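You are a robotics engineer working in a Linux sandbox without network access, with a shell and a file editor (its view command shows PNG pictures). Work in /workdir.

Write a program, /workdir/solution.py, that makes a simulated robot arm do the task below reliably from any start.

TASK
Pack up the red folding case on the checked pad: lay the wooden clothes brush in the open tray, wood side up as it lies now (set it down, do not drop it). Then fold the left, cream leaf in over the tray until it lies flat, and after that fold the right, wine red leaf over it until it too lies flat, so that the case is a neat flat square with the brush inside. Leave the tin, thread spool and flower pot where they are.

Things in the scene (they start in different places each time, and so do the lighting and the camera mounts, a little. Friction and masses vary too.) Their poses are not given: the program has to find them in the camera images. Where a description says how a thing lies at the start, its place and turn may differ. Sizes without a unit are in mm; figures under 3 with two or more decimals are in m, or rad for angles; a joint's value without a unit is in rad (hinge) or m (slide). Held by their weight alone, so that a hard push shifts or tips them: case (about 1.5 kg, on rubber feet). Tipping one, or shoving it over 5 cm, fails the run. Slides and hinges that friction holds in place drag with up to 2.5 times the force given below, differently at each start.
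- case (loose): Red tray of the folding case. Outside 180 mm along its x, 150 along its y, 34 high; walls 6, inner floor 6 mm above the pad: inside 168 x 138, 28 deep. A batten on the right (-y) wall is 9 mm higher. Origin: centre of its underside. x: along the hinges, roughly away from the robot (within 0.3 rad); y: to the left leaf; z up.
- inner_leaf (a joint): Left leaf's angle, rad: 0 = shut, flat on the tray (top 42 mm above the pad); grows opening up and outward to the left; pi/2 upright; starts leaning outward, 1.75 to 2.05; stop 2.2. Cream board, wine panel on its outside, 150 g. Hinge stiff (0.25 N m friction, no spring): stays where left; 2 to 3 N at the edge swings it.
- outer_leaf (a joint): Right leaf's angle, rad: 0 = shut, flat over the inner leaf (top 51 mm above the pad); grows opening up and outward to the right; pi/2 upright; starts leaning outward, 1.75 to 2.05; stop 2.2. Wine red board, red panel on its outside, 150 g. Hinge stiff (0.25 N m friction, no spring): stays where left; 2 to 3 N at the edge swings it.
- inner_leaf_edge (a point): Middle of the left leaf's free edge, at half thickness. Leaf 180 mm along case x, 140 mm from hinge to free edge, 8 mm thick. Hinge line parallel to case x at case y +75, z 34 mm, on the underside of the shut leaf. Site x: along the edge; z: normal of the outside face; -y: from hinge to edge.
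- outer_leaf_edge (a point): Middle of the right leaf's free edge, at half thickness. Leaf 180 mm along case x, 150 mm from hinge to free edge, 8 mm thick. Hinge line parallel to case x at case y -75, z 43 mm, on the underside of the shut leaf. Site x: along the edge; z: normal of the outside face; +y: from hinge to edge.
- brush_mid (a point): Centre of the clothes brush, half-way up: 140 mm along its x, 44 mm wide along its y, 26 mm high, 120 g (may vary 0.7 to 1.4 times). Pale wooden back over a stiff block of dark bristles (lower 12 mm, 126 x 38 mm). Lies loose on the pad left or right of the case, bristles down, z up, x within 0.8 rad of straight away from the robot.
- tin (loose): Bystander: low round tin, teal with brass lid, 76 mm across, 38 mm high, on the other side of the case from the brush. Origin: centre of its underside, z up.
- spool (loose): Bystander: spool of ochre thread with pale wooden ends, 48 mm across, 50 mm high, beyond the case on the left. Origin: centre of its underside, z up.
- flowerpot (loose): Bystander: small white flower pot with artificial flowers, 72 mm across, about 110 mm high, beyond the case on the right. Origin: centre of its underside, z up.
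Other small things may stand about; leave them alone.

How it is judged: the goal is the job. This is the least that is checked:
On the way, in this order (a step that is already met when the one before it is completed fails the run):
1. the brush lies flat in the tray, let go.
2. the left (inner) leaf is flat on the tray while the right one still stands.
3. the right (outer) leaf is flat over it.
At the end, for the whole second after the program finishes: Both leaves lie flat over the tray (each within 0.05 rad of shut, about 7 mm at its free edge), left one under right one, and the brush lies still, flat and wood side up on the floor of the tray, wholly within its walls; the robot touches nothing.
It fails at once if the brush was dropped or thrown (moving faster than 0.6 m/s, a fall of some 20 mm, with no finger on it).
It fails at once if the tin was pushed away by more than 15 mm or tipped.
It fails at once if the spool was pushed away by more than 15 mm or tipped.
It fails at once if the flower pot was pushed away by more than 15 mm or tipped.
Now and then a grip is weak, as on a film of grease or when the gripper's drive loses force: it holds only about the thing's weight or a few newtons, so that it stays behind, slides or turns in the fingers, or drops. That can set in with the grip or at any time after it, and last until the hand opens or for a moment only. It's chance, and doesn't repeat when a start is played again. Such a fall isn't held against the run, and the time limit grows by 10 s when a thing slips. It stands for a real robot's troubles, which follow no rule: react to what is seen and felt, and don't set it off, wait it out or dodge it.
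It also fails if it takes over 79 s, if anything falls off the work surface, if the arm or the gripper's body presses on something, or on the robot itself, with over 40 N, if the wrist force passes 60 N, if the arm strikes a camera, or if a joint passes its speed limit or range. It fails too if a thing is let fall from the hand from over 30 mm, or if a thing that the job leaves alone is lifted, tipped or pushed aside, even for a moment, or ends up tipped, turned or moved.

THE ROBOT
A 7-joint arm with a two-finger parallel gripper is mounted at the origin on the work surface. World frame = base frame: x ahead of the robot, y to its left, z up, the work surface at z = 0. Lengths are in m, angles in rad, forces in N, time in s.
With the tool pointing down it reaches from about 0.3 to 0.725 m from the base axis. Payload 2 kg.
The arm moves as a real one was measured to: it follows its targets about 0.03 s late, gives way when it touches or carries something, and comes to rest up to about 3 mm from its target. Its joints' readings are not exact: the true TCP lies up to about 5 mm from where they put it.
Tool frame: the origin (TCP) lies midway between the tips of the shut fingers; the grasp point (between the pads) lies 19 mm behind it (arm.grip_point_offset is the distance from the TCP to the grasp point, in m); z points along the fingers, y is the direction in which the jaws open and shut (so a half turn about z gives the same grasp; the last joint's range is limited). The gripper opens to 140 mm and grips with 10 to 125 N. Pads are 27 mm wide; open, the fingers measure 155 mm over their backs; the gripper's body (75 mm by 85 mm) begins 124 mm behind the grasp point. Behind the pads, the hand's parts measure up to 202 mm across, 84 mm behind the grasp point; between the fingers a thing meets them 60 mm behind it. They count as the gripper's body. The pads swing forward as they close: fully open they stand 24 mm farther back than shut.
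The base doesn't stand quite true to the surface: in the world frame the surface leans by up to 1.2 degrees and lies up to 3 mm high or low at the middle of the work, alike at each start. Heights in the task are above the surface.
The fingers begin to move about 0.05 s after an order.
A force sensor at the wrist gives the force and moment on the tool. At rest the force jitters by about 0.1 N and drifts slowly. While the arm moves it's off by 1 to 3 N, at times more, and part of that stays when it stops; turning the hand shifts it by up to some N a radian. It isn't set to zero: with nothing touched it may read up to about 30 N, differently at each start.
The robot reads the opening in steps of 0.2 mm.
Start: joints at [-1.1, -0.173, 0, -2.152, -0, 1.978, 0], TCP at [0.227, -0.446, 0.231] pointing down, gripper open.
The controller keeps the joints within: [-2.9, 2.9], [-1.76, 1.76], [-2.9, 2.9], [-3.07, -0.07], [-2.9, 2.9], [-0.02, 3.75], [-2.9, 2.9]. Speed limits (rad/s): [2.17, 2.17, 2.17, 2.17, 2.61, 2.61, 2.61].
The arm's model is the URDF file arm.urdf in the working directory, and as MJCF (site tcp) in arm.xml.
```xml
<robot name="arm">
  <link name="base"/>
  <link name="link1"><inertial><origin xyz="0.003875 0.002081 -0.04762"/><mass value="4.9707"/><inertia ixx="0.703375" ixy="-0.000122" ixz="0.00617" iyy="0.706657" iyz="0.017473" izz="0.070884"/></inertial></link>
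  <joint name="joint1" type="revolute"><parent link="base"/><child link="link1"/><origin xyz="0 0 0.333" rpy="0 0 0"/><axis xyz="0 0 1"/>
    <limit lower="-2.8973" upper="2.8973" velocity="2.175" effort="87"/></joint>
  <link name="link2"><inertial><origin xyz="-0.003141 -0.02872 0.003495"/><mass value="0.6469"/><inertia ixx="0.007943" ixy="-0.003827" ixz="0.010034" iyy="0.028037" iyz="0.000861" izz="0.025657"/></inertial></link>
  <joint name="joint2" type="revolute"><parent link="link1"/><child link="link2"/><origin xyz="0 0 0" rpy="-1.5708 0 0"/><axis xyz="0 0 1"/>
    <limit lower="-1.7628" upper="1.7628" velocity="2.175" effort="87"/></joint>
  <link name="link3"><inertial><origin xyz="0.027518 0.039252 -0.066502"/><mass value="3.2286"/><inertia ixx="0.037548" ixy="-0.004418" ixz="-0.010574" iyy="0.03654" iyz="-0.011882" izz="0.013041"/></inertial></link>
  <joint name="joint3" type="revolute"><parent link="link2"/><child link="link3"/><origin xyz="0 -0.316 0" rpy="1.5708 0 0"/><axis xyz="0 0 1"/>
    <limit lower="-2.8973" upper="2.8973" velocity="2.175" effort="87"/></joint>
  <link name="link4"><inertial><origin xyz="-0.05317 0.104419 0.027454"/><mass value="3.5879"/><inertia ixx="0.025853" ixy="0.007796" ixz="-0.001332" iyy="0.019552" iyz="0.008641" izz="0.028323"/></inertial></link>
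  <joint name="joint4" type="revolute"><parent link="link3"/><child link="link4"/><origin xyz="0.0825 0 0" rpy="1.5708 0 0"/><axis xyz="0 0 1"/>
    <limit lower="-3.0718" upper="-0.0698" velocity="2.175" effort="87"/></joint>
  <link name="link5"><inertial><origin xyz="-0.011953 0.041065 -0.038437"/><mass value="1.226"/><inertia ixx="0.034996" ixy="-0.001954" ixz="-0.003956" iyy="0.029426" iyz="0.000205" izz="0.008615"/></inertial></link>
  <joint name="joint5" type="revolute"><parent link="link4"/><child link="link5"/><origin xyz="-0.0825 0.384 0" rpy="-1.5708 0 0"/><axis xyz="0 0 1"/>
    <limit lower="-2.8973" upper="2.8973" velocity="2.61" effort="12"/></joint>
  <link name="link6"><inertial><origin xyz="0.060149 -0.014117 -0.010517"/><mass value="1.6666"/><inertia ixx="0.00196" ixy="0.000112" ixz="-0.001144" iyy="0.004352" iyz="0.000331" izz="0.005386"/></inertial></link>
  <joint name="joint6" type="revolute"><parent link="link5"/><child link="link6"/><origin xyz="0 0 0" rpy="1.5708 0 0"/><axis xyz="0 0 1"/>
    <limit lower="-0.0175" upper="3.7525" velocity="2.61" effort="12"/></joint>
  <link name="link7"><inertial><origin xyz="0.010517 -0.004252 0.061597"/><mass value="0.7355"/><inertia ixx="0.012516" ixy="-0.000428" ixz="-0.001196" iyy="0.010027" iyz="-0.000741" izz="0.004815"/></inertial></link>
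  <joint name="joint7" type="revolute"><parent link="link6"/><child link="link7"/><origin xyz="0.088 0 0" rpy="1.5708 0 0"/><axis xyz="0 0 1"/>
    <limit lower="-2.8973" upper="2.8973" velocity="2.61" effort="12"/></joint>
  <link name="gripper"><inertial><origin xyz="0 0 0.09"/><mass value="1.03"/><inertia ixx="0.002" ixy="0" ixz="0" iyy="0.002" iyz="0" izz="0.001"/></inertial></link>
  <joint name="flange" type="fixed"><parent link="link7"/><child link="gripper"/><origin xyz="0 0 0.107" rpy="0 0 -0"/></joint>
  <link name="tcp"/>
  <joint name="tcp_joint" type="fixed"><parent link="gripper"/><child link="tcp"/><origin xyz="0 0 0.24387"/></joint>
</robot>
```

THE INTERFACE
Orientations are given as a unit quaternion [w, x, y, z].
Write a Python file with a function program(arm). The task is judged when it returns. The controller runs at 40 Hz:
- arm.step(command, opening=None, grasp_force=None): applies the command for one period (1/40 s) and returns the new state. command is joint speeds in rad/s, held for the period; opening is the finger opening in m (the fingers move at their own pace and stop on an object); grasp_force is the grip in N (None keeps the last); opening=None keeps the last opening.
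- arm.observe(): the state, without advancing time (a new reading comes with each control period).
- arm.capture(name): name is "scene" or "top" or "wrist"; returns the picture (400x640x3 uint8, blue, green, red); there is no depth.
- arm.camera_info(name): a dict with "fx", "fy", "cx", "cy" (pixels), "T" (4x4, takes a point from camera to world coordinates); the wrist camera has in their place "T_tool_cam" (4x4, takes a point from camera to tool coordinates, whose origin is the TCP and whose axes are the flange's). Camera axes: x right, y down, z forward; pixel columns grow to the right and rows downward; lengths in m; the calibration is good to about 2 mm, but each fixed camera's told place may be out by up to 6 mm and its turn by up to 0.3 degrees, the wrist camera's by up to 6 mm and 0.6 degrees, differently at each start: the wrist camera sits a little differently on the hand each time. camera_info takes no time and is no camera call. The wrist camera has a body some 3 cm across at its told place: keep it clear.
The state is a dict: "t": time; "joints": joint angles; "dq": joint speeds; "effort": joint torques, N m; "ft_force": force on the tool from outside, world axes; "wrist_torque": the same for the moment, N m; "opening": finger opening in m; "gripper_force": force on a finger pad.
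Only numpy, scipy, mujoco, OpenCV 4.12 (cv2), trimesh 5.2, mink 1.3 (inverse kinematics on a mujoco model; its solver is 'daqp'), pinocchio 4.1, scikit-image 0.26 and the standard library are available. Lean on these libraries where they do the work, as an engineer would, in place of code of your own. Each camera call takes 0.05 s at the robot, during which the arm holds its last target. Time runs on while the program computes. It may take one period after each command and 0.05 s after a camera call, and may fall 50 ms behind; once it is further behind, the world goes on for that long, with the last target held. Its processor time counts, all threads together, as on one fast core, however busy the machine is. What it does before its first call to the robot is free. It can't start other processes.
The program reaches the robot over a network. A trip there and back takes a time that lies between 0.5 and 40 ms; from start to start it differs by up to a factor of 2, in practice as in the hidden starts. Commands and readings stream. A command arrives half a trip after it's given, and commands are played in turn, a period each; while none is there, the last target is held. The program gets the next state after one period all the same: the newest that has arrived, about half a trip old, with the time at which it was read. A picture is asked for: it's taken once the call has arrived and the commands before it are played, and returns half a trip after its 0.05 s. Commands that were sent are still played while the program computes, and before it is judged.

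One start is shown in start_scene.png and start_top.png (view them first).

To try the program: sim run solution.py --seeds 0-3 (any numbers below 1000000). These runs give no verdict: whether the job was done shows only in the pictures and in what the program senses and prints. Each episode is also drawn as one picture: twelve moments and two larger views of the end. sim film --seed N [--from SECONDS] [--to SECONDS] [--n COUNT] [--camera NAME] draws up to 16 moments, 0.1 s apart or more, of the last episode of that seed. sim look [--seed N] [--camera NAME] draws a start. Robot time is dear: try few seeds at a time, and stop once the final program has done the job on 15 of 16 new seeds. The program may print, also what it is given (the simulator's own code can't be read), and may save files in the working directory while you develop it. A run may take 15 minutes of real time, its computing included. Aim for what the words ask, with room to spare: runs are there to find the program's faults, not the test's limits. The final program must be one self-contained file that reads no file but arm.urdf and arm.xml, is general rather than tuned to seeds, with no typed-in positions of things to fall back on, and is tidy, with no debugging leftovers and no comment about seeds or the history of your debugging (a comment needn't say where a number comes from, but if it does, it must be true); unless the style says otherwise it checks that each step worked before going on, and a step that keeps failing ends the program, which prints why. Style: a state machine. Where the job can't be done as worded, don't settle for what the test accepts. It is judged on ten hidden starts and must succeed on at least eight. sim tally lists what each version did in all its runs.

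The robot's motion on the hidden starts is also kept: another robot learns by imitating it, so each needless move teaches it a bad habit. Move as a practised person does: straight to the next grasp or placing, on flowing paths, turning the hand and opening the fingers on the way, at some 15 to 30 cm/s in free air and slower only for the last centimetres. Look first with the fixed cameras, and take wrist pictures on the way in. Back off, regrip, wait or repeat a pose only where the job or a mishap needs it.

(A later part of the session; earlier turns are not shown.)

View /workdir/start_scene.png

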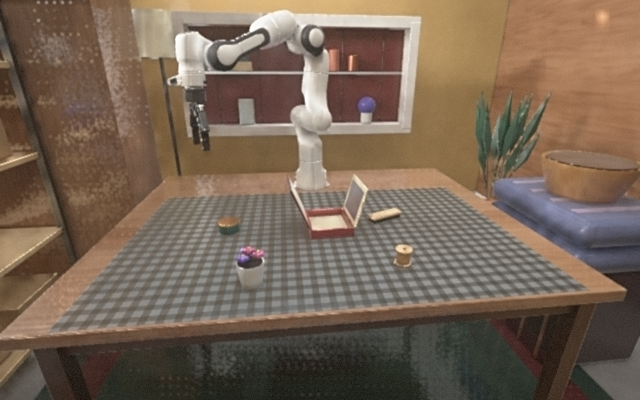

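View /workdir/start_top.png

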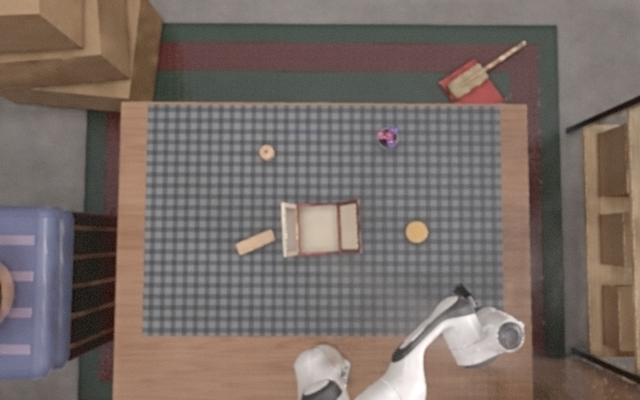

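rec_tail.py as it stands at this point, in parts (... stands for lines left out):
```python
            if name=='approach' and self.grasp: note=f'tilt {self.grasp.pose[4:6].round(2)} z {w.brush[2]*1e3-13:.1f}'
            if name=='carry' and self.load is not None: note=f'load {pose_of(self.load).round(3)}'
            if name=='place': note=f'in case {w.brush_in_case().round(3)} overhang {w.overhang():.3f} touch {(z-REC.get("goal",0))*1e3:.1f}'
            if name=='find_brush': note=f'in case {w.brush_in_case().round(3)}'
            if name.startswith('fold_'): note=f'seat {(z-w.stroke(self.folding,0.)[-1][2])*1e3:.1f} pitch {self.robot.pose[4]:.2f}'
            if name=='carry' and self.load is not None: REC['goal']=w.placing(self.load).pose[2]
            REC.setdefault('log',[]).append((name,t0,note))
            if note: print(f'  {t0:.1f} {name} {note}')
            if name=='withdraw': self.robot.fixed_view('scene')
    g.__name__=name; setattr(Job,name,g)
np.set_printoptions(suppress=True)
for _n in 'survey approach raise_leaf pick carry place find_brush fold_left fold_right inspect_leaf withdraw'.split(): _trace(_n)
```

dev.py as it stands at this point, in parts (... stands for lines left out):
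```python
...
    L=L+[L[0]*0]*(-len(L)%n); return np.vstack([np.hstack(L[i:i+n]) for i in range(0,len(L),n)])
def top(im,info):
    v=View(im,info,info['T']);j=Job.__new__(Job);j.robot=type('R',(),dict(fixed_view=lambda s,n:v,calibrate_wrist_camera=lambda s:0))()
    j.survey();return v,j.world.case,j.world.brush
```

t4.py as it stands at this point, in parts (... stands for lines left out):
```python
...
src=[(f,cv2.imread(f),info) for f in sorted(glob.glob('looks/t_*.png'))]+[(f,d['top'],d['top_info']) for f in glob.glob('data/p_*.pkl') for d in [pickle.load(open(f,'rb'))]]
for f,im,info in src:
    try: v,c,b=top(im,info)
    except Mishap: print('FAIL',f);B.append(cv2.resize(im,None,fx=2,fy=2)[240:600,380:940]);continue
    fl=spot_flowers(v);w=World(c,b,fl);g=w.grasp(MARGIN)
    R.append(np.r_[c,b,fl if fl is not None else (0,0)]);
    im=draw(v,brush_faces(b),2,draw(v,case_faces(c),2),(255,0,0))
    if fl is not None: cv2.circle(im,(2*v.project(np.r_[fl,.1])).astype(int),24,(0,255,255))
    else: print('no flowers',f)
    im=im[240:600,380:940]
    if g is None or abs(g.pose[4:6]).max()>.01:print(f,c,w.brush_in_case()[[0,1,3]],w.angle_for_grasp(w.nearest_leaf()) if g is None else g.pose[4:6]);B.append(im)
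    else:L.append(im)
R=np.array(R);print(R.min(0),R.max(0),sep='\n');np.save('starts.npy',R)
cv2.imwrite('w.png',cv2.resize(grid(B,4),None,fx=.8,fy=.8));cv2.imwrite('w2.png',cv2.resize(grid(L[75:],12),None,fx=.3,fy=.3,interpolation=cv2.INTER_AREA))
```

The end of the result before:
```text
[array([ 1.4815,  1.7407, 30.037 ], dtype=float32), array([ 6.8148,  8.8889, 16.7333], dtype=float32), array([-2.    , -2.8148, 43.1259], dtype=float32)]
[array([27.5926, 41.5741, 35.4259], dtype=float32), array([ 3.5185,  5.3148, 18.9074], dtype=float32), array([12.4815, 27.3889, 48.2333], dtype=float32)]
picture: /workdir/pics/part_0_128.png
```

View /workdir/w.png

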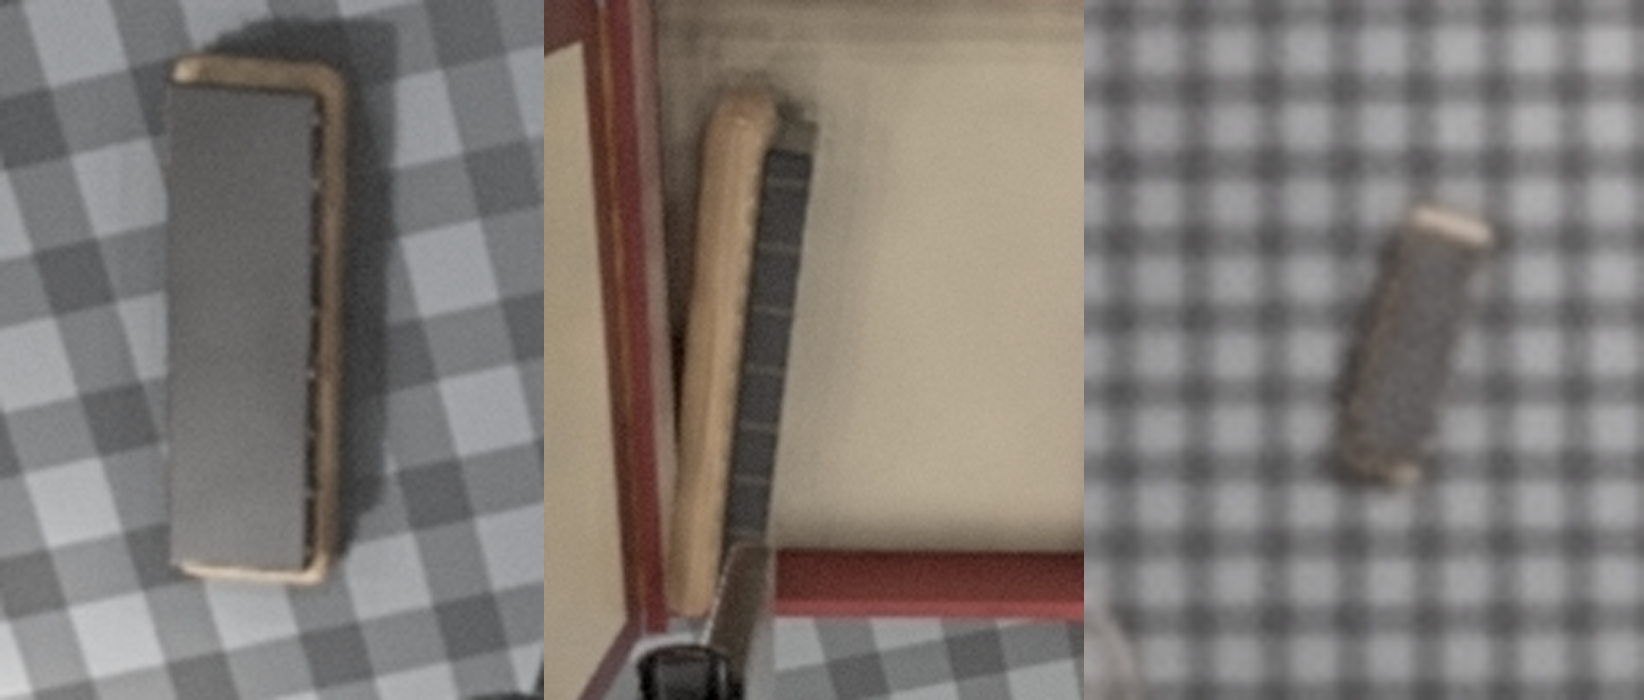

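View /workdir/pics/part_0_128.png

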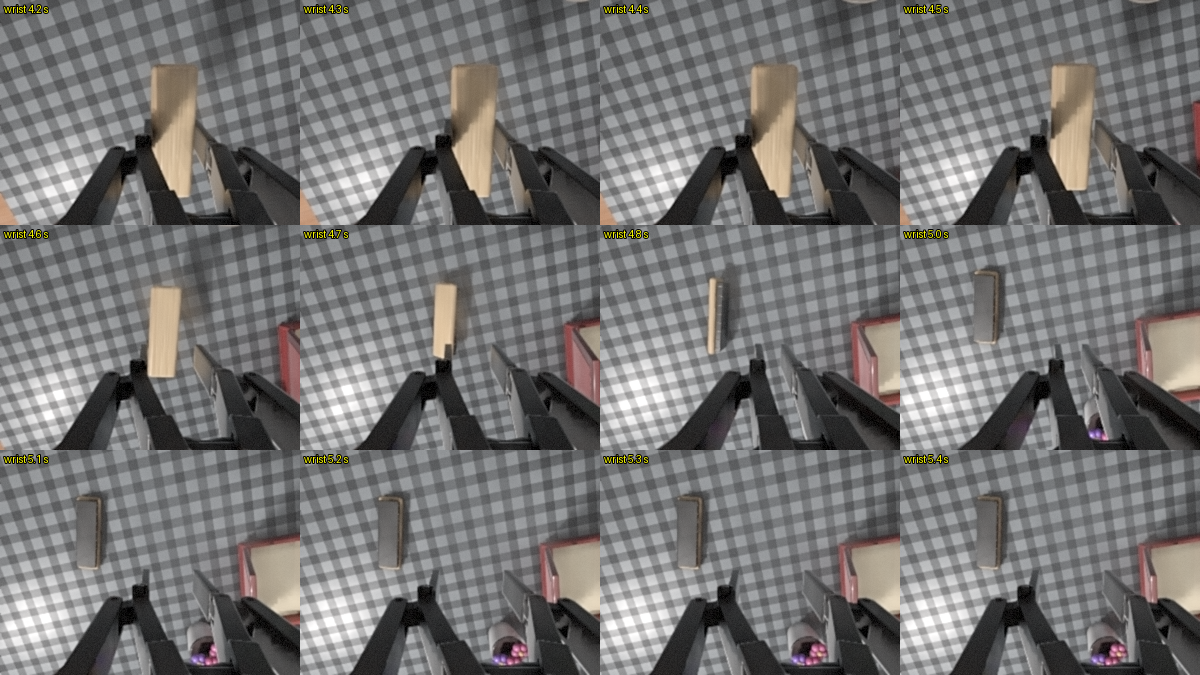

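```bash
cd /workdir; cp solution.py v1.py; python - <<'E'
s=open('solution.py').read()
def rep(a,b):
    global s
    assert s.count(a)==1,(s.count(a),a); s=s.replace(a,b)
def between(a,b,new):
    global s
    i=s.index(a);j=s.index(b,i) if b else len(s);s=s[:i]+new+s[j:]
rep("ATTEMPTS = 4 ","ATTEMPTS = 6 ")
rep("0.068, 0.020, 0.062","0.068, 0.008, 0.062")
rep("BRUSH_WIDTH, BRUSH_HEIGHT, TRAY_FLOOR = 0.044, 0.026, 0.006","BRUSH_HEIGHT, TRAY_FLOOR = 0.026, 0.006")
rep("box((-50, 50), (-50, 50), (-300, -244))[:5]]))","box((-55, 55), (-55, 55), (-400, -244))]))")
between("# The edges of the wooden back","def leaf_faces",'''BRUSH_POINTS = surface_points(box((-70, 70), (-22, 22), (-13, 13)))
BRISTLE_BLOCK = box((-63, 63), (-19, 19), (-13, -1))
BRISTLE_ENDS, BRISTLE_SIDES, WOOD = 1, 2, 3


@dataclass(eq=False)
class Attitude:
    """One way in which the brush can lie."""
    roll: float
    width: float
    height: float
    tip_height: float   # of the TCP above the ground, in a grasp
    faces: np.ndarray
    paint: list


# The edges of the wooden back are rounded, so it is drawn a little smaller than it is.
UPRIGHT = Attitude(0.0, 0.044, 0.026, 0.006,
                   np.concatenate([BRISTLE_BLOCK[1:5], box((-69, 69), (-21, 21), (3, 10))]),
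                   [BRISTLE_SIDES] * 4 + [WOOD] * 6)
TURNED = (np.concatenate([box((-69, 69), (-21, 21), (0, 12)), BRISTLE_BLOCK[:5]]),
          [WOOD] * 6 + [BRISTLE_ENDS] + [BRISTLE_SIDES] * 4)
ON_SIDE = Attitude(np.pi / 2, 0.026, 0.044, 0.028, *TURNED)
UPSIDE_DOWN = Attitude(np.pi, 0.044, 0.026, 0.004, *TURNED)
ATTITUDES = (UPRIGHT, ON_SIDE, UPSIDE_DOWN)


def attitude_of(brush):
    return ATTITUDES[round(abs(brush[5]) / (np.pi / 2))]


''')
rep("apply(frame(*brush), BRUSH_FACES)","apply(frame(*brush), attitude_of(brush).faces)")
between("def spot_brush(view, case):","@dataclass\nclass Fit",'''def spot_brush(view, case, attitude=UPRIGHT, region=IN_REACH):
    """Rough pose of the brush, from the shape of its wood in that attitude; None if not seen."""
    view = view.without(case_faces(case)[1:], 1)
    tint, clear = (view.plan_view(cv2.blur(layer, (3, 3)) if view.close else layer, 0.8 * attitude.height)
                   for layer in (view.tint, view.clear))
    warmth = (tint[..., 1] + 0.5 * tint[..., 0]) / np.clip(10 * tint[..., 2], 150, 400)
    # Wood is told from the ground it lies on: the grey pad, or the tray's cream floor.
    in_tray = (abs((MAP - case[:2]) @ frame(*case[:4])[:2, :2]) < (0.09, 0.075)).all(2)
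    wood = np.zeros_like(warmth)
    for ground in (in_tray, ~in_tray):
        sample = warmth[ground & IN_REACH & (clear > 0.5)]
        if sample.size:
            wood[ground] = np.clip((warmth[ground] - np.median(sample) - 0.03) / 0.05, 0, 1)

    def score_map(yaw):
        half = 0.008 if attitude is ON_SIDE else 0.022
        bar = rectangle(0.070, half, yaw, 19)
        around = rectangle(0.086, half + 0.016, yaw, 19) - rectangle(0.076, half + 0.006, yaw, 19)
        if attitude is UPSIDE_DOWN:     # the bristles leave only a border of wood
            middle = rectangle(0.058, 0.012, yaw, 19)
            border = rectangle(0.073, 0.025, yaw, 19) - rectangle(0.064, 0.018, yaw, 19)
            return region * cv2.filter2D(wood * clear, -1, (2 * border - middle - around) / border.sum())
        return region * (cv2.filter2D((2 * wood - 1) * clear, -1, bar)
                         - 2 * cv2.filter2D(wood * clear, -1, around)) / bar.sum()

    score, x, y, yaw = best_match(score_map, np.arange(-np.pi / 2, np.pi / 2, np.pi / 20))
    if score < (0.3 if view.close else 0.4):
        return None
    return np.array([x, y, case[2] + attitude.height / 2, yaw, 0.0, attitude.roll])


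def spot_bystanders(view):
    """Boxes, as (frame, faces), round the small coloured things in view; the flowers are tall."""
    tint, clear = (view.plan_view(layer, 0.05) for layer in (view.tint, view.clear))
    colour = tint[..., :2] - np.median(tint[IN_REACH][:, :2], axis=0)
    coloured = (np.linalg.norm(colour, axis=2) * clear > 14).astype(np.uint8)
    _, labels, stats, _ = cv2.connectedComponentsWithStats(cv2.morphologyEx(coloured, cv2.MORPH_CLOSE, None))
    boxes = []
    for k, (_, _, width, depth, area) in enumerate(stats):
        if area > 30 and max(width, depth) * CELL < 0.13:
            red, yellow = colour[labels == k].mean(0)
            half, height = (46, 120) if red > max(2 * yellow, 0) else (500 * CELL * max(width, depth), 52)
            boxes.append((frame(*MAP[labels == k].mean(0)), box((-half, half), (-half, half), (0, height))))
    return boxes


''')
rep("        scores = score_map(yaw) * IN_REACH\n","        scores = score_map(yaw)\n")
rep("return cv2.filter2D(red, -1, rim / rim.sum()) + cv2.filter2D(inside, -1, floor / floor.sum())",
    "return IN_REACH * (cv2.filter2D(red, -1, rim / rim.sum())\n                           + cv2.filter2D(inside, -1, floor / floor.sum()))")
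rep('''        self.image, self.T, self.inverse = image, T, np.linalg.inv(T)
''','''        self.image, self.T, self.inverse = image, T, np.linalg.inv(T)
        self.close = T[2, 3] < 1.0      # from the wrist rather than from the ceiling
''')
between("    def shows_wood(self):","def fit(",'''    def shows_wood(self, share=1.0):
        red, yellow, bright = self.colours[WOOD]
        return red + yellow > share * np.clip(1.15 * bright, 25.0, 55.0)

    def shows_bristles(self, attitude):
        red, yellow, bright = self.colours[BRISTLE_SIDES if attitude is ON_SIDE else BRISTLE_ENDS]
        return red + yellow < 0.8 * bright


''')
rep("for e in (seen - colours[0], error)]","for e in (seen - drawing(blank), error)]")
rep('''        self.speed = 0.0
        self.mount''','''        self.speed, self.grip_force = 0.0, GRIP_FORCE
        self.mount''')
rep("float(pose[6]), GRIP_FORCE)","float(pose[6]), self.grip_force)")
between("    def __init__(self, case, brush, flowers):","    def brush_in_case",'''    def __init__(self, case, brush, bystanders):
        self.case, self.brush, self.bystanders = case, brush, bystanders
        self.brush_start = brush[:2].copy()

    def solids(self):
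        return ([(leaf.frame(self.case), faces) for leaf, faces in zip(LEAVES, LEAF_FACES)]
                + [(frame(*self.case[:4]), rim) for rim in RIMS] + self.bystanders)

''')
between("    def overhang(self):","    def nearest_leaf",'''    def overhang(self):
        """How far the upright brush reaches beyond the inside of the tray's walls; negative if within."""
        x, y, _, yaw = self.brush_in_case()[:4]
        return np.max(abs(apply(frame(x, y, 0, yaw), BRUSH_POINTS)[:, :2]) - (0.084, 0.069))

    def resting(self, brush):
        """The pose with the height and slope at which it must lie there: on the pad, floor or rim."""
        along = np.linspace(-0.062, 0.062, 63)
        spine = np.linalg.inv(frame(*self.case[:4])) @ frame(*brush[:4])
        x, y = abs(apply(spine, along[:, None] * (1, 0, 0)))[:, :2].T
        ground = np.select([(x < 0.084) & (y < 0.069), (x < 0.09) & (y < 0.075)], [TRAY_FLOOR, 0.034])
        height, slope = min(((ground - slope * along).max(), slope) for slope in np.arange(-10, 11) * 0.05)
        z = self.case[2] + height + attitude_of(brush).height / 2
        return np.r_[brush[:2], z, brush[3], -np.arctan(slope), brush[5]]

    def free_ground(self):
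        """A place at easy reach, clear of everything, near where the brush first lay."""
        def distance(place):
            return np.linalg.norm(MAP - place, axis=2)

        score = np.minimum(distance(self.case[:2]), 0.36) - 0.3 * distance(self.brush_start)
        for T, _ in self.bystanders:
            score += 2 * np.minimum(distance(T[:2, 3]), 0.2)
        score[abs(distance((0, 0)) - 0.5) > 0.02] = -np.inf
        return MAP.reshape(-1, 2)[score.argmax()]

''')
between("    def grasp(self, margin=MARGIN):","            pose = np.r_[pose_of(hand), APPROACH",'''    def grasp(self, margin=MARGIN, rolls=(0, 0.06, 0.12)):
        """The most upright grasp across the brush's middle that has room, or None.

        Beside a leaning leaf the hand tilts away from it, mainly about the axis of its jaws.
        """
        solids, brush, attitude = self.solids(), frame(*self.brush), attitude_of(self.brush)
        ahead = 1 if np.cos(self.brush[3]) >= 0 else -1     # the brush's ends are alike
        lying = frame(*self.brush[:5]) @ frame(yaw=np.pi * (ahead < 0))
        outward = self.outward(self.nearest_leaf())
        if abs(self.brush_in_case()[1]) < 0.075:    # between the leaves it has to make do with less room
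            outward, margin = -outward, margin / 3
        away = -np.sign(outward @ lying[:3, 1])
        tilts = product(np.arange(-4, 5) * 0.12, rolls)
        for pitch, roll in sorted(tilts, key=lambda tilt: abs(tilt[0]) + 4.5 * tilt[1]):
            pitch -= ahead * self.brush[4]
            depth = 0.013 - 0.011 * abs(pitch) - 0.025 * roll   # keeps the tips' corners off the ground
            hand = lying @ frame(z=attitude.tip_height + 0.013 - attitude.height / 2,
                                 pitch=pitch, roll=away * roll) @ frame(z=-depth)
''')
rep('''            pose = np.r_[pose_of(hand), APPROACH_OPENING]
''','''            pose = np.r_[pose_of(hand), APPROACH_OPENING + attitude.width - UPRIGHT.width]
''')
rep('''                ends = column[-1], self.placing(load, search=False).at_height(0.2)
''','''                ends = [column[-1]]
                if attitude is UPRIGHT:
                    ends.append(self.placing(load, search=False).at_height(0.2))
''')
rep("self.brush, self.flowers)","self.brush, self.bystanders)")
rep("    def route(self, start, goal, load=None):",'''    def setting_down(self, brush, load, yaws, present_yaw):
        """The hand that sets its load down in the given pose, at the handiest of the brush's yaws."""
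        bearing = np.arctan2(brush[1], brush[0])

        def hand(yaw):
            pose = np.r_[pose_of(frame(*brush[:3], yaw, *brush[4:]) @ np.linalg.inv(load)), GRIP_OPENING]
            pose[3] = bearing + (pose[3] - bearing + np.pi) % (2 * np.pi) - np.pi
            return pose

        def merit(pose):
            poses = [pose, shifted(pose, 0.1 * UP)]
            cramped = np.sum(np.maximum(0, abs(wrist_distance(poses) - 0.55) - 0.1))
            return (clearance(self.solids(), poses) - cramped - max(0, abs(pose[3] - bearing) - 2.0)
                    - 0.002 * abs(pose[3] - present_yaw))

        return max(map(hand, yaws), key=merit)

    def route(self, start, goal, load=None):''')
# ---- job
rep('''        self.grasp = None       # stance''','''        self.fallen = False     # whether the brush has been out of hand since, and may lie anyhow
        self.grasp = None       # stance''')
rep('''        if self.load is not None and not self.brush_lost():''','''        if self.load is not None and not self.brush_lost() and attitude_of(self.world.brush) is UPRIGHT:''')
rep("< BRUSH_WIDTH - 0.009","< attitude_of(self.world.brush).width - 0.011")
between("    def go_to_overview(self):","    def measure_case",'''    def look_from_above(self, x, y, opening):
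        """A wrist view from high above a place given in the case's frame."""
        robot, case = self.robot, self.world.case
        pose = np.r_[apply(frame(*case[:4]), (x, y, OVERVIEW_HEIGHT)), case[3], 0, 0, opening]
        pose[:2] *= min(1, 0.71 / np.linalg.norm(pose[:2]))
        robot.follow(self.world.route(self.here(), Stance(pose, UP)))
        self.way_up = UP
        return robot.wrist_view()[0]

''')
between("    def measure_brush(self","    # ---- states",'''    def fit_brush(self, view, guess, height_slack=0.0):
        case = self.world.case
        return fit(view.without(leaf_faces(case), 12), brush_faces, attitude_of(guess).paint, guess,
                   (0.03, 0.03, height_slack, 0.2, 0, 0), ((6, 4), (3, 3), (2, 3)), case)

    def measure_brush(self, view, height_slack=0.0):
        """Refine the upright brush in a wrist view."""
        brush = self.fit_brush(view, self.world.brush, height_slack)
        if not brush.shows_wood():
            raise Mishap("the brush is not where it was expected")
        self.world.brush = brush.params

    def recognise_brush(self, view, place, radius):
        """Pose of a brush that lies in any attitude near the place, or None."""
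        world, fits = self.world, []
        for T, faces in world.bystanders:
            view = view.without(apply(T, faces), 2)
        region = IN_REACH & (np.linalg.norm(MAP - place, axis=2) < radius)
        for attitude in ATTITUDES:
            spotted = spot_brush(view, world.case, attitude, region)
            if spotted is None:
                continue
            guesses = [spotted]
            if attitude is ON_SIDE:     # the bristles may be on either side of the strip of wood
                guesses = [np.r_[apply(frame(*spotted[:3], yaw), (0, 0.006, 0)), yaw, spotted[4:]]
                           for yaw in (spotted[3], spotted[3] + np.pi)]
            for guess in guesses:
                result = self.fit_brush(view, world.resting(guess))
                if (result.shows_wood() if attitude is UPRIGHT
                        else result.shows_wood(0.6) and result.shows_bristles(attitude)):
                    fits.append(result)
        return world.resting(max(fits, key=lambda result: result.gain).params) if fits else None

    def touch_down(self, goal):
        """Lower the held brush towards the goal until it bears on the ground."""
        robot = self.robot
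        free = robot.force(30)[2]

        def height():
            return robot.hand()[2, 3] - goal[2]

        def stop():
            pressed = robot.force()[2] - free
            return (self.brush_lost() or pressed > 15.0
                    or height() < 0.008 and (robot.jolt() > 4.0 or pressed > 8.0))

        legs = [Leg(shifted(goal, 0.006 * UP), FAST, 0.002), Leg(shifted(goal, -0.018 * UP), TOUCH)]
        if robot.pose[2] > goal[2] + 0.07:
            legs.insert(0, Leg(shifted(goal, 0.05 * UP)))
        stopped = robot.follow(legs, until=stop)
        if self.brush_lost():
            robot.brake()
            raise Mishap("the brush slipped from the fingers")
        robot.halt()
        if not stopped or height() > 0.008:
            raise Mishap("the brush did not come to rest where it should")

    def convey(self, goal, end_speed=LOOK):
        """Carry the held brush to a hand pose."""
        robot = self.robot
        if robot.follow(self.world.route(self.here(), Stance(goal, UP), self.load), end_speed, self.brush_lost):
            robot.brake()
            raise Mishap("the brush slipped from the fingers")
        self.way_up = UP

    def close_fingers(self):
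        width = attitude_of(self.world.brush).width
        firm = self.robot.work_fingers(GRIP_OPENING, lambda state: state["opening"] < width + 0.012
                                       and state["gripper_force"] > GRIP_FORCE / 2, 20)
        if not firm or self.brush_lost():
            raise Mishap("the fingers did not get a firm hold of the brush")

    def open_fingers(self, opening):
        self.robot.work_fingers(opening, lambda state: state["opening"] > opening - 0.008)

''')
rep('''        case, flowers = spot_case(view), spot_flowers(view)
''','''        case = spot_case(view)
''')
rep("[10 + n for n in BRUSH_PAINT]","[10 + n for n in UPRIGHT.paint]")
rep('''        self.world, self.surveyed = World(both[6:], both[:6], flowers), True
''','''        brush, case = both[:6], both[6:]
        bystanders = spot_bystanders(view.without(np.concatenate([brush_faces(brush), case_faces(case)]), 3))
        self.world, self.surveyed = World(case, brush, bystanders), True
''')
between("        grasp = world.grasp()\n","    def raise_leaf",'''        grasp = world.grasp()
        if grasp is None:
            if world.angle_for_grasp():
                return self.raise_leaf
            grasp = world.grasp(MARGIN / 2, rolls=(0, 0.06, 0.12, 0.18, 0.24, 0.3))
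        if grasp is None:
            raise Failure("there is no room to grasp the brush")
        above = Stance(grasp.at_height(LOOK_HEIGHT), grasp.way_up)
        robot.follow(world.route(self.here(), above), LOOK)
        self.way_up = grasp.way_up
        view, _ = robot.wrist_view()
        expected, surveyed, self.surveyed = world.brush, self.surveyed, False
        if self.fallen:
            seen = self.recognise_brush(view, expected[:2], 0.08)
            if seen is None:
                raise Mishap("the brush is not where it was expected")
            world.brush = seen
            change = np.linalg.inv(frame(*expected)) @ frame(*seen)
            if np.linalg.norm(change[:3, 3]) > 0.02 or np.trace(change[:3, :3]) < 2.95:
                return self.approach    # from above it turns out to lie otherwise
        else:
            self.measure_brush(view, 0.01)
            # Height is judged from apparent size only, so it is weighed against what was expected.
            world.brush[2] = expected[2] + np.clip(0.8 * (world.brush[2] - expected[2]), -0.003, 0.007)
        correction = frame(*world.brush) @ np.linalg.inv(frame(*expected))
        if surveyed:    # what the top camera got wrong about the brush, it got wrong about the case too
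            world.case[:4] = pose_of(correction @ frame(*world.case[:4]))[:4]
        self.grasp = Stance(np.r_[pose_of(correction @ frame(*grasp.pose[:6])), grasp.pose[6]], grasp.way_up)
        return self.pick

''')
between("        leaf = world.nearest_leaf()\n        angle =","        stroke, outward",'''        leaf, angle = world.nearest_leaf(), world.angle_for_grasp()
''')
between("    def angle_for_grasp(self, leaf):","        for angle in np.arange(self.case",'''    def angle_for_grasp(self):
        """The widest angle of the leaf over the brush that leaves room for a grasp, or None."""
        leaf = self.nearest_leaf()
        if abs(self.brush_in_case()[1]) < 0.12:
            return None
''')
between("        firm = robot.work_fingers(GRIP_OPENING, lambda state: state[\"opening\"] < BRUSH_WIDTH","    def carry",'''        self.close_fingers()
        self.load = np.linalg.inv(frame(*robot.pose[:6])) @ frame(*self.world.brush)
        attitude = attitude_of(self.world.brush)
        if attitude is not UPRIGHT:
            return self.roll_upright if attitude is ON_SIDE else self.turn_end_over_end
        x, _, z, _, pitch, roll = pose_of(self.load)
        self.load = frame(x, 0, z, 0, pitch, roll / 2)      # the pads centre it, and may square it
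        return self.carry

''')
between("        above = Stance(world.placing(self.load)","        view, hand = robot.wrist_view()\n\n        def held",'''        self.convey(world.placing(self.load).at_height(LOOK_HEIGHT))
''')
rep("held = fit(view, held_faces, BRUSH_PAINT,","held = fit(view, held_faces, UPRIGHT.paint,")
between("        goal, free = world.placing","    def fold(self, leaf):",'''        self.touch_down(world.placing(self.load).pose)
        self.open_fingers(RELEASE_OPENING)
        view, hand = robot.wrist_view()
        world.brush, self.load = world.resting(np.r_[pose_of(hand @ self.load)[:4], 0, 0]), None
        self.measure_brush(view)
        if world.overhang() > 0:
            raise Mishap("the brush does not lie within the tray")
        return self.fold_left

    def find_brush(self):
        """After a mishap: let go, rise, and see where and how the brush lies now."""
        robot, world = self.robot, self.world
        self.load, self.surveyed, self.fallen, robot.grip_force = None, False, True, GRIP_FORCE
        place = robot.pose[:3]
        x, y, _ = apply(np.linalg.inv(frame(*world.case[:4])), place)
        self.open_fingers(RELEASE_OPENING)
        robot.follow([Leg(self.here().at_height(max(LOOK_HEIGHT, place[2] + 0.01)))])
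        # If the fingers or a leaf hide it, look from above the tray and from beside the case.
        for viewpoint in (None, (x + 0.05, y), (0.03, 0), (x + 0.05, np.copysign(max(abs(y), 0.24), y))):
            view = self.look_from_above(*viewpoint, 0.12) if viewpoint else robot.wrist_view()[0]
            if np.linalg.norm(robot.pose[:2] - world.case[:2]) < 0.08:
                self.measure_case(view)
            brush = self.recognise_brush(view, place[:2], 0.25)
            if brush is not None:
                break
        else:
            raise Failure("the brush is nowhere to be seen")
        world.brush = brush
        # Right against a wall it is left alone only if the fingers could not get round it anyway.
        if attitude_of(brush) is UPRIGHT and world.overhang() < (0.004 if world.grasp() is None else -0.002):
            return self.fold_left
        return self.approach

    def roll_upright(self):
        """Set a brush that lay on its side down on free ground, rolled so far that it sinks upright."""
        robot, world = self.robot, self.world
        tipped = np.r_[world.free_ground(), world.case[2] + 0.0215, 0, 0, 0.6]
        goal = world.setting_down(tipped, self.load, np.arange(0, 2 * np.pi, 0.25), robot.pose[3])
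        self.convey(shifted(goal, 0.06 * UP))
        self.touch_down(goal)
        self.open_fingers(ON_SIDE.width + 0.012)
        return self.back_out(tipped[:2])

    def turn_end_over_end(self):
        """Turn a brush that lay bristles up.

        It is laid on free ground and gripped again near one end, with the hand leaning far over.
        Half a turn of the wrist then stands it just past upright, and with its lower end on the
        ground it swings down between the lightly closed fingers.
        """
        robot, world = self.robot, self.world
        lean, place = 0.92, world.free_ground()
        bearing = np.arctan2(place[1], place[0])
        lying = np.r_[place, world.case[2] + BRUSH_HEIGHT / 2, 0, 0, np.pi]
        goal = world.setting_down(lying, self.load, bearing + np.array([-0.5, 0.5]) * np.pi, robot.pose[3])
        self.convey(shifted(goal, 0.06 * UP))
        self.touch_down(goal)
        self.open_fingers(RELEASE_OPENING)

        brush = robot.hand() @ self.load
        yaw = robot.pose[3]
        ahead = np.array([np.cos(yaw), np.sin(yaw), 0])
        sense = np.sign(ahead[:2] @ (place - world.case[:2]))       # the hand leans away from the case
        steep = np.r_[brush[:3, 3] + 0.018 * sense * ahead, yaw, sense * lean, 0, RELEASE_OPENING]
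        robot.follow([Leg(shifted((robot.pose + steep) / 2, 0.008 * UP), FOLD, 0.1), Leg(steep, FOLD)])
        self.close_fingers()

        raised = shifted(robot.pose, 0.12 * UP)
        spun = [np.r_[pose_of(frame(*raised[:6]) @ frame(yaw=angle)), GRIP_OPENING]
                for angle in np.sign(bearing - yaw) * np.linspace(0, np.pi, 9)]
        for pose, turned in zip(spun, np.unwrap([yaw] + [pose[3] for pose in spun])[1:]):
            pose[3] = turned
        if robot.follow([Leg(pose) for pose in spun], until=self.brush_lost):
            robot.brake()
            raise Mishap("the brush slipped from the fingers")

        def pivot(slope):
            """The fingertips while the brush stands at a slope on its lower end."""
            corners = np.array([[0.088, 0.001], [0.081, 0.013]])    # of wood and bristles, from the tips
            height = np.max(corners @ (np.sin(slope), np.cos(slope)))
            return 0.088 * np.cos(slope) * sense * ahead + height * UP

        slopes = np.linspace(np.pi - 2 * lean, 0.1, 10)
        self.touch_down(shifted(robot.pose, (pivot(slopes[0])[2] - 0.12 - BRUSH_HEIGHT / 2) * UP))
        robot.grip_force, start = 12.0, shifted(robot.pose, -pivot(slopes[0]))
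        robot.follow([Leg(shifted(start, pivot(slope)), NEAR) for slope in slopes[1:]], TOUCH)
        robot.follow([Leg(shifted(robot.pose, -0.025 * UP), TOUCH)], until=lambda: robot.jolt() > 5.0)
        robot.halt()
        self.open_fingers(RELEASE_OPENING)
        return self.back_out(robot.pose[:2])

    def back_out(self, place):
        """Draw the fingers away along their length, and come upright above the place."""
        robot = self.robot
        back = shifted(robot.pose, 0.05 * frame(*robot.pose[:6])[:3, 2])
        yaw = (robot.pose[3] + np.pi / 2) % np.pi - np.pi / 2
        robot.follow([Leg(back, NEAR), Leg(shifted(back, 0.04 * UP), FAST, 0.04),
                      Leg(np.r_[place, LOOK_HEIGHT + 0.02, yaw, 0, 0, RELEASE_OPENING])])
        return self.find_brush

''')
rep('''        self.go_to_overview()
        view, _ = self.robot.wrist_view()
''','''        view = self.look_from_above(0.03, 0, 0.0)
''')
open('solution.py','w').write(s)
s=open('rec_tail.py').read()
s=s.replace("inspect_leaf withdraw","inspect_leaf withdraw roll_upright turn_end_over_end").replace("note=f'in case {w.brush_in_case().round(3)}'\n","note=f'in case {w.brush_in_case().round(3)}'\n            if name in('roll_upright','turn_end_over_end','raise_leaf','inspect_leaf'): note=str(w.case[4:].round(2))\n")
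open('rec_tail.py','w').write(s)
s=open('dev.py').read()
s=s.replace("j.survey();return","j.survey();v.world=j.world;return");open('dev.py','w').write(s)
s=open('t4.py').read()
s=s.replace("fl=spot_flowers(v);w=World(c,b,fl)","w=v.world").replace(",fl if fl is not None else (0,0)]",",len(w.bystanders),sum(f.max()>.1 for _,f in w.bystanders),w.free_ground()]").replace("w.angle_for_grasp(w.nearest_leaf())","w.angle_for_grasp()")
s=s.replace("""    if fl is not None: cv2.circle(im,(2*v.project(np.r_[fl,.1])).astype(int),24,(0,255,255))
    else: print('no flowers',f)
""","""    for T,F in w.bystanders: im=draw(v,apply(T,F),2,im,(0,255,255) if F.max()>.1 else (0,0,255))
    cv2.circle(im,(2*v.project(np.r_[w.free_ground(),0])).astype(int),8,(255,255,255),-1)
""").replace("[240:600,380:940]","[200:640,340:980]").replace("L[75:],12),None,fx=.3,fy=.3","L[:48],8),None,fx=.39,fy=.39")
s+="\nprint(np.unique(R[:,12:14],axis=0,return_counts=True))\n"
open('t4.py','w').write(s)
E
OMP_NUM_THREADS=1 python t4.py
cat > t10.py <<'E'
from dev import *
import solution as S,sys
bm=S.best_match
def spy(f,y):
    r=bm(f,y);print('   score',np.round(r,3));return r
ims=[]
for f in sorted(glob.glob('keep/r_*.pkl')):
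    R=pickle.load(open(f,'rb'));P=R['pics'];S.best_match=bm;v,c,b=top(P[0]['im'],P[0]['info']);j=Job.__new__(Job);j.world=w=v.world
    M=P[1]['info']['T_tool_cam'].copy();M[:3,3]+=mount_error(View(P[1]['im'],P[1]['info'],M),.14)
    def wv(p):
        T=fk(.5*(p['before']['joints']+p['after']['joints']));return View(p['im'],p['info'],T@M).without(apply(T,finger_faces(p['after']['opening'])),2),T
    r=j.fit_brush(wv(P[2])[0],b).params;w.case[:4]=pose_of(frame(*r)@np.linalg.inv(frame(*b))@frame(*c[:4]))[:4];S.best_match=spy
    for p in [p for p in P[2:] if p['name']=='wrist'][:4]:
        v,T=wv(p)
        if np.linalg.norm(T[:2,3]-w.case[:2])<.08:j.measure_case(v)
        t=time.time();r=j.recognise_brush(v,T[:2,3],.25);print(f,r,round(time.time()-t,2))
        ims.append(p['im'] if r is None else draw(v,brush_faces(r)))
        if r is not None:w.brush=r;g=w.grasp() or w.grasp(MARGIN/2,(0,.06,.12,.18,.24,.3));print('    grasp',g and g.pose,w.brush_in_case())
cv2.imwrite('w.png',grid(ims,3))
E
OMP_NUM_THREADS=1 python t10.py
```

View /workdir/w.png

View /workdir/w2.png

```text
looks/t_138.png [0.5171 0.0346 0.     0.2736 1.9689 1.933 ] [-0.0473  0.2125 -0.2503] [-0.12  0.  ]
looks/t_174.png [ 0.5493  0.1027  0.     -0.0367  1.7721  1.916 ] [-0.0327  0.1785  0.0876] [ 0.24 -0.06]
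looks/t_210.png [ 0.5065 -0.0272  0.      0.081   1.7323  1.942 ] [ 0.0644 -0.2049  0.0129] [0.   0.06]
looks/t_213.png [ 0.5359  0.1414  0.     -0.1037  1.8238  2.0346] [ 0.0228  0.1828 -0.9193] [-0.12  0.  ]
looks/t_214.png [0.6286 0.0591 0.     0.2145 1.9002 1.9694] [0.0211 0.1601 0.2729] 1.5901766074423798
looks/t_240.png [ 0.5789  0.0317  0.     -0.0475  1.8755  1.7842] [ 0.0445  0.1867 -0.5672] [-0.24  0.  ]
looks/t_260.png [ 0.6468  0.0668  0.     -0.23    1.8799  1.7887] [-0.0973  0.1531 -0.2692] [-0.36 -0.  ]
looks/t_263.png [0.655  0.0499 0.     0.0744 1.8179 1.8424] [-0.1126  0.1596 -0.3982] [-0.12  0.  ]
looks/t_284.png [0.6078 0.0277 0.     0.2503 1.8295 1.9487] [ 0.0315  0.187  -0.4609] [-0.24  0.  ]
data/p_588a23.pkl [ 0.5319 -0.0549  0.     -0.2824  1.7913  2.0338] [ 0.0187 -0.205   0.3903] [-0.48  0.  ]
data/p_3a421a.pkl [ 0.6367 -0.0938  0.     -0.1432  1.7631  1.8745] [-0.0517 -0.1748  0.7465] [-0.24  0.  ]
[ 0.4302 -0.1585  0.     -0.3219  1.7151  1.7512  0.3269 -0.4526  0.013  -1.2626  0.      0.      2.      0.      0.28   -0.435 ]
[0.7097 0.1514 0.     0.3098 2.0385 2.0905 0.6443 0.444  0.013  1.1933 0.     0.     5.     1.     0.475  0.42  ]
(array([[2., 0.],
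       [3., 1.],
       [4., 1.],
       [5., 1.]]), array([  1,  96, 151,   4]))
   score [ 0.899  0.57  -0.23  -0.314]
   score [ 0.     0.4   -0.07   0.942]
   score [ 0.311  0.57  -0.23  -0.314]
keep/r_06fe86.pkl [ 0.573  -0.2329  0.013  -0.3728 -0.      0.    ] 0.31
    grasp [ 0.573  -0.2329  0.006  -0.3728  0.      0.      0.068 ] [ 0.1833 -0.1342  0.013  -0.1217  0.      0.    ]
   score [ 0.331  0.53  -0.215  0.   ]
   score [ 0.376  0.53  -0.195 -0.157]
   score [ 0.552  0.59  -0.225 -0.157]
keep/r_06fe86.pkl [ 0.5243 -0.192   0.022  -0.0557 -0.      1.5708] 0.33
    grasp [ 0.5229 -0.1919  0.0294 -0.0557  0.12    0.      0.05  ] [ 0.126  -0.1067  0.022   0.1955  0.      1.5708]
   score [0.   0.64 0.31 1.1 ]
   score [0.   0.59 0.25 0.  ]
   score [ 0.091  0.785  0.105 -1.571]
keep/r_06fe86.pkl None 0.28
   score [0.    0.65  0.355 1.1  ]
   score [0.    0.59  0.2   0.314]
   score [ 0.083  0.79   0.11  -1.414]
keep/r_06fe86.pkl None 0.25
   score [ 0.92   0.575  0.24  -0.471]
   score [0.032 0.54  0.08  1.414]
   score [ 0.352  0.575  0.24  -0.471]
keep/r_fc7613.pkl [ 0.5741  0.2406  0.013  -0.4894 -0.      0.    ] 0.29
    grasp [ 0.5763  0.2395  0.0089 -0.4894 -0.24    0.      0.068 ] [-0.0999  0.1545  0.013  -0.2705  0.      0.    ]
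   score [ 0.05   0.63  -0.01  -0.314]
   score [ 0.153  0.635  0.005 -0.314]
   score [ 0.449  0.645  0.025 -0.314]
keep/r_fc7613.pkl None 0.3
   score [ 0.941  0.47  -0.325 -0.314]
   score [ 0.     0.585 -0.425  0.785]
   score [ 0.581  0.47  -0.325 -0.314]
keep/r_fda9e1.pkl [ 0.4701 -0.3275  0.013  -0.3245 -0.      0.    ] 0.3
    grasp [ 0.4701 -0.3275  0.006  -0.3245  0.      0.      0.068 ] [-0.189  -0.4066  0.013  -0.2687  0.      0.    ]
   score [ 0.     0.69  -0.325 -0.785]
   score [ 0.047  0.655 -0.015  0.   ]
   score [ 0.853  0.505 -0.29  -0.314]
keep/r_fda9e1.pkl None 0.28
   score [ 0.    0.65 -0.07  0.  ]
   score [ 0.     0.685 -0.03   0.   ]
   score [ 0.231  0.565  0.075 -1.571]
keep/r_fda9e1.pkl None 0.27
```

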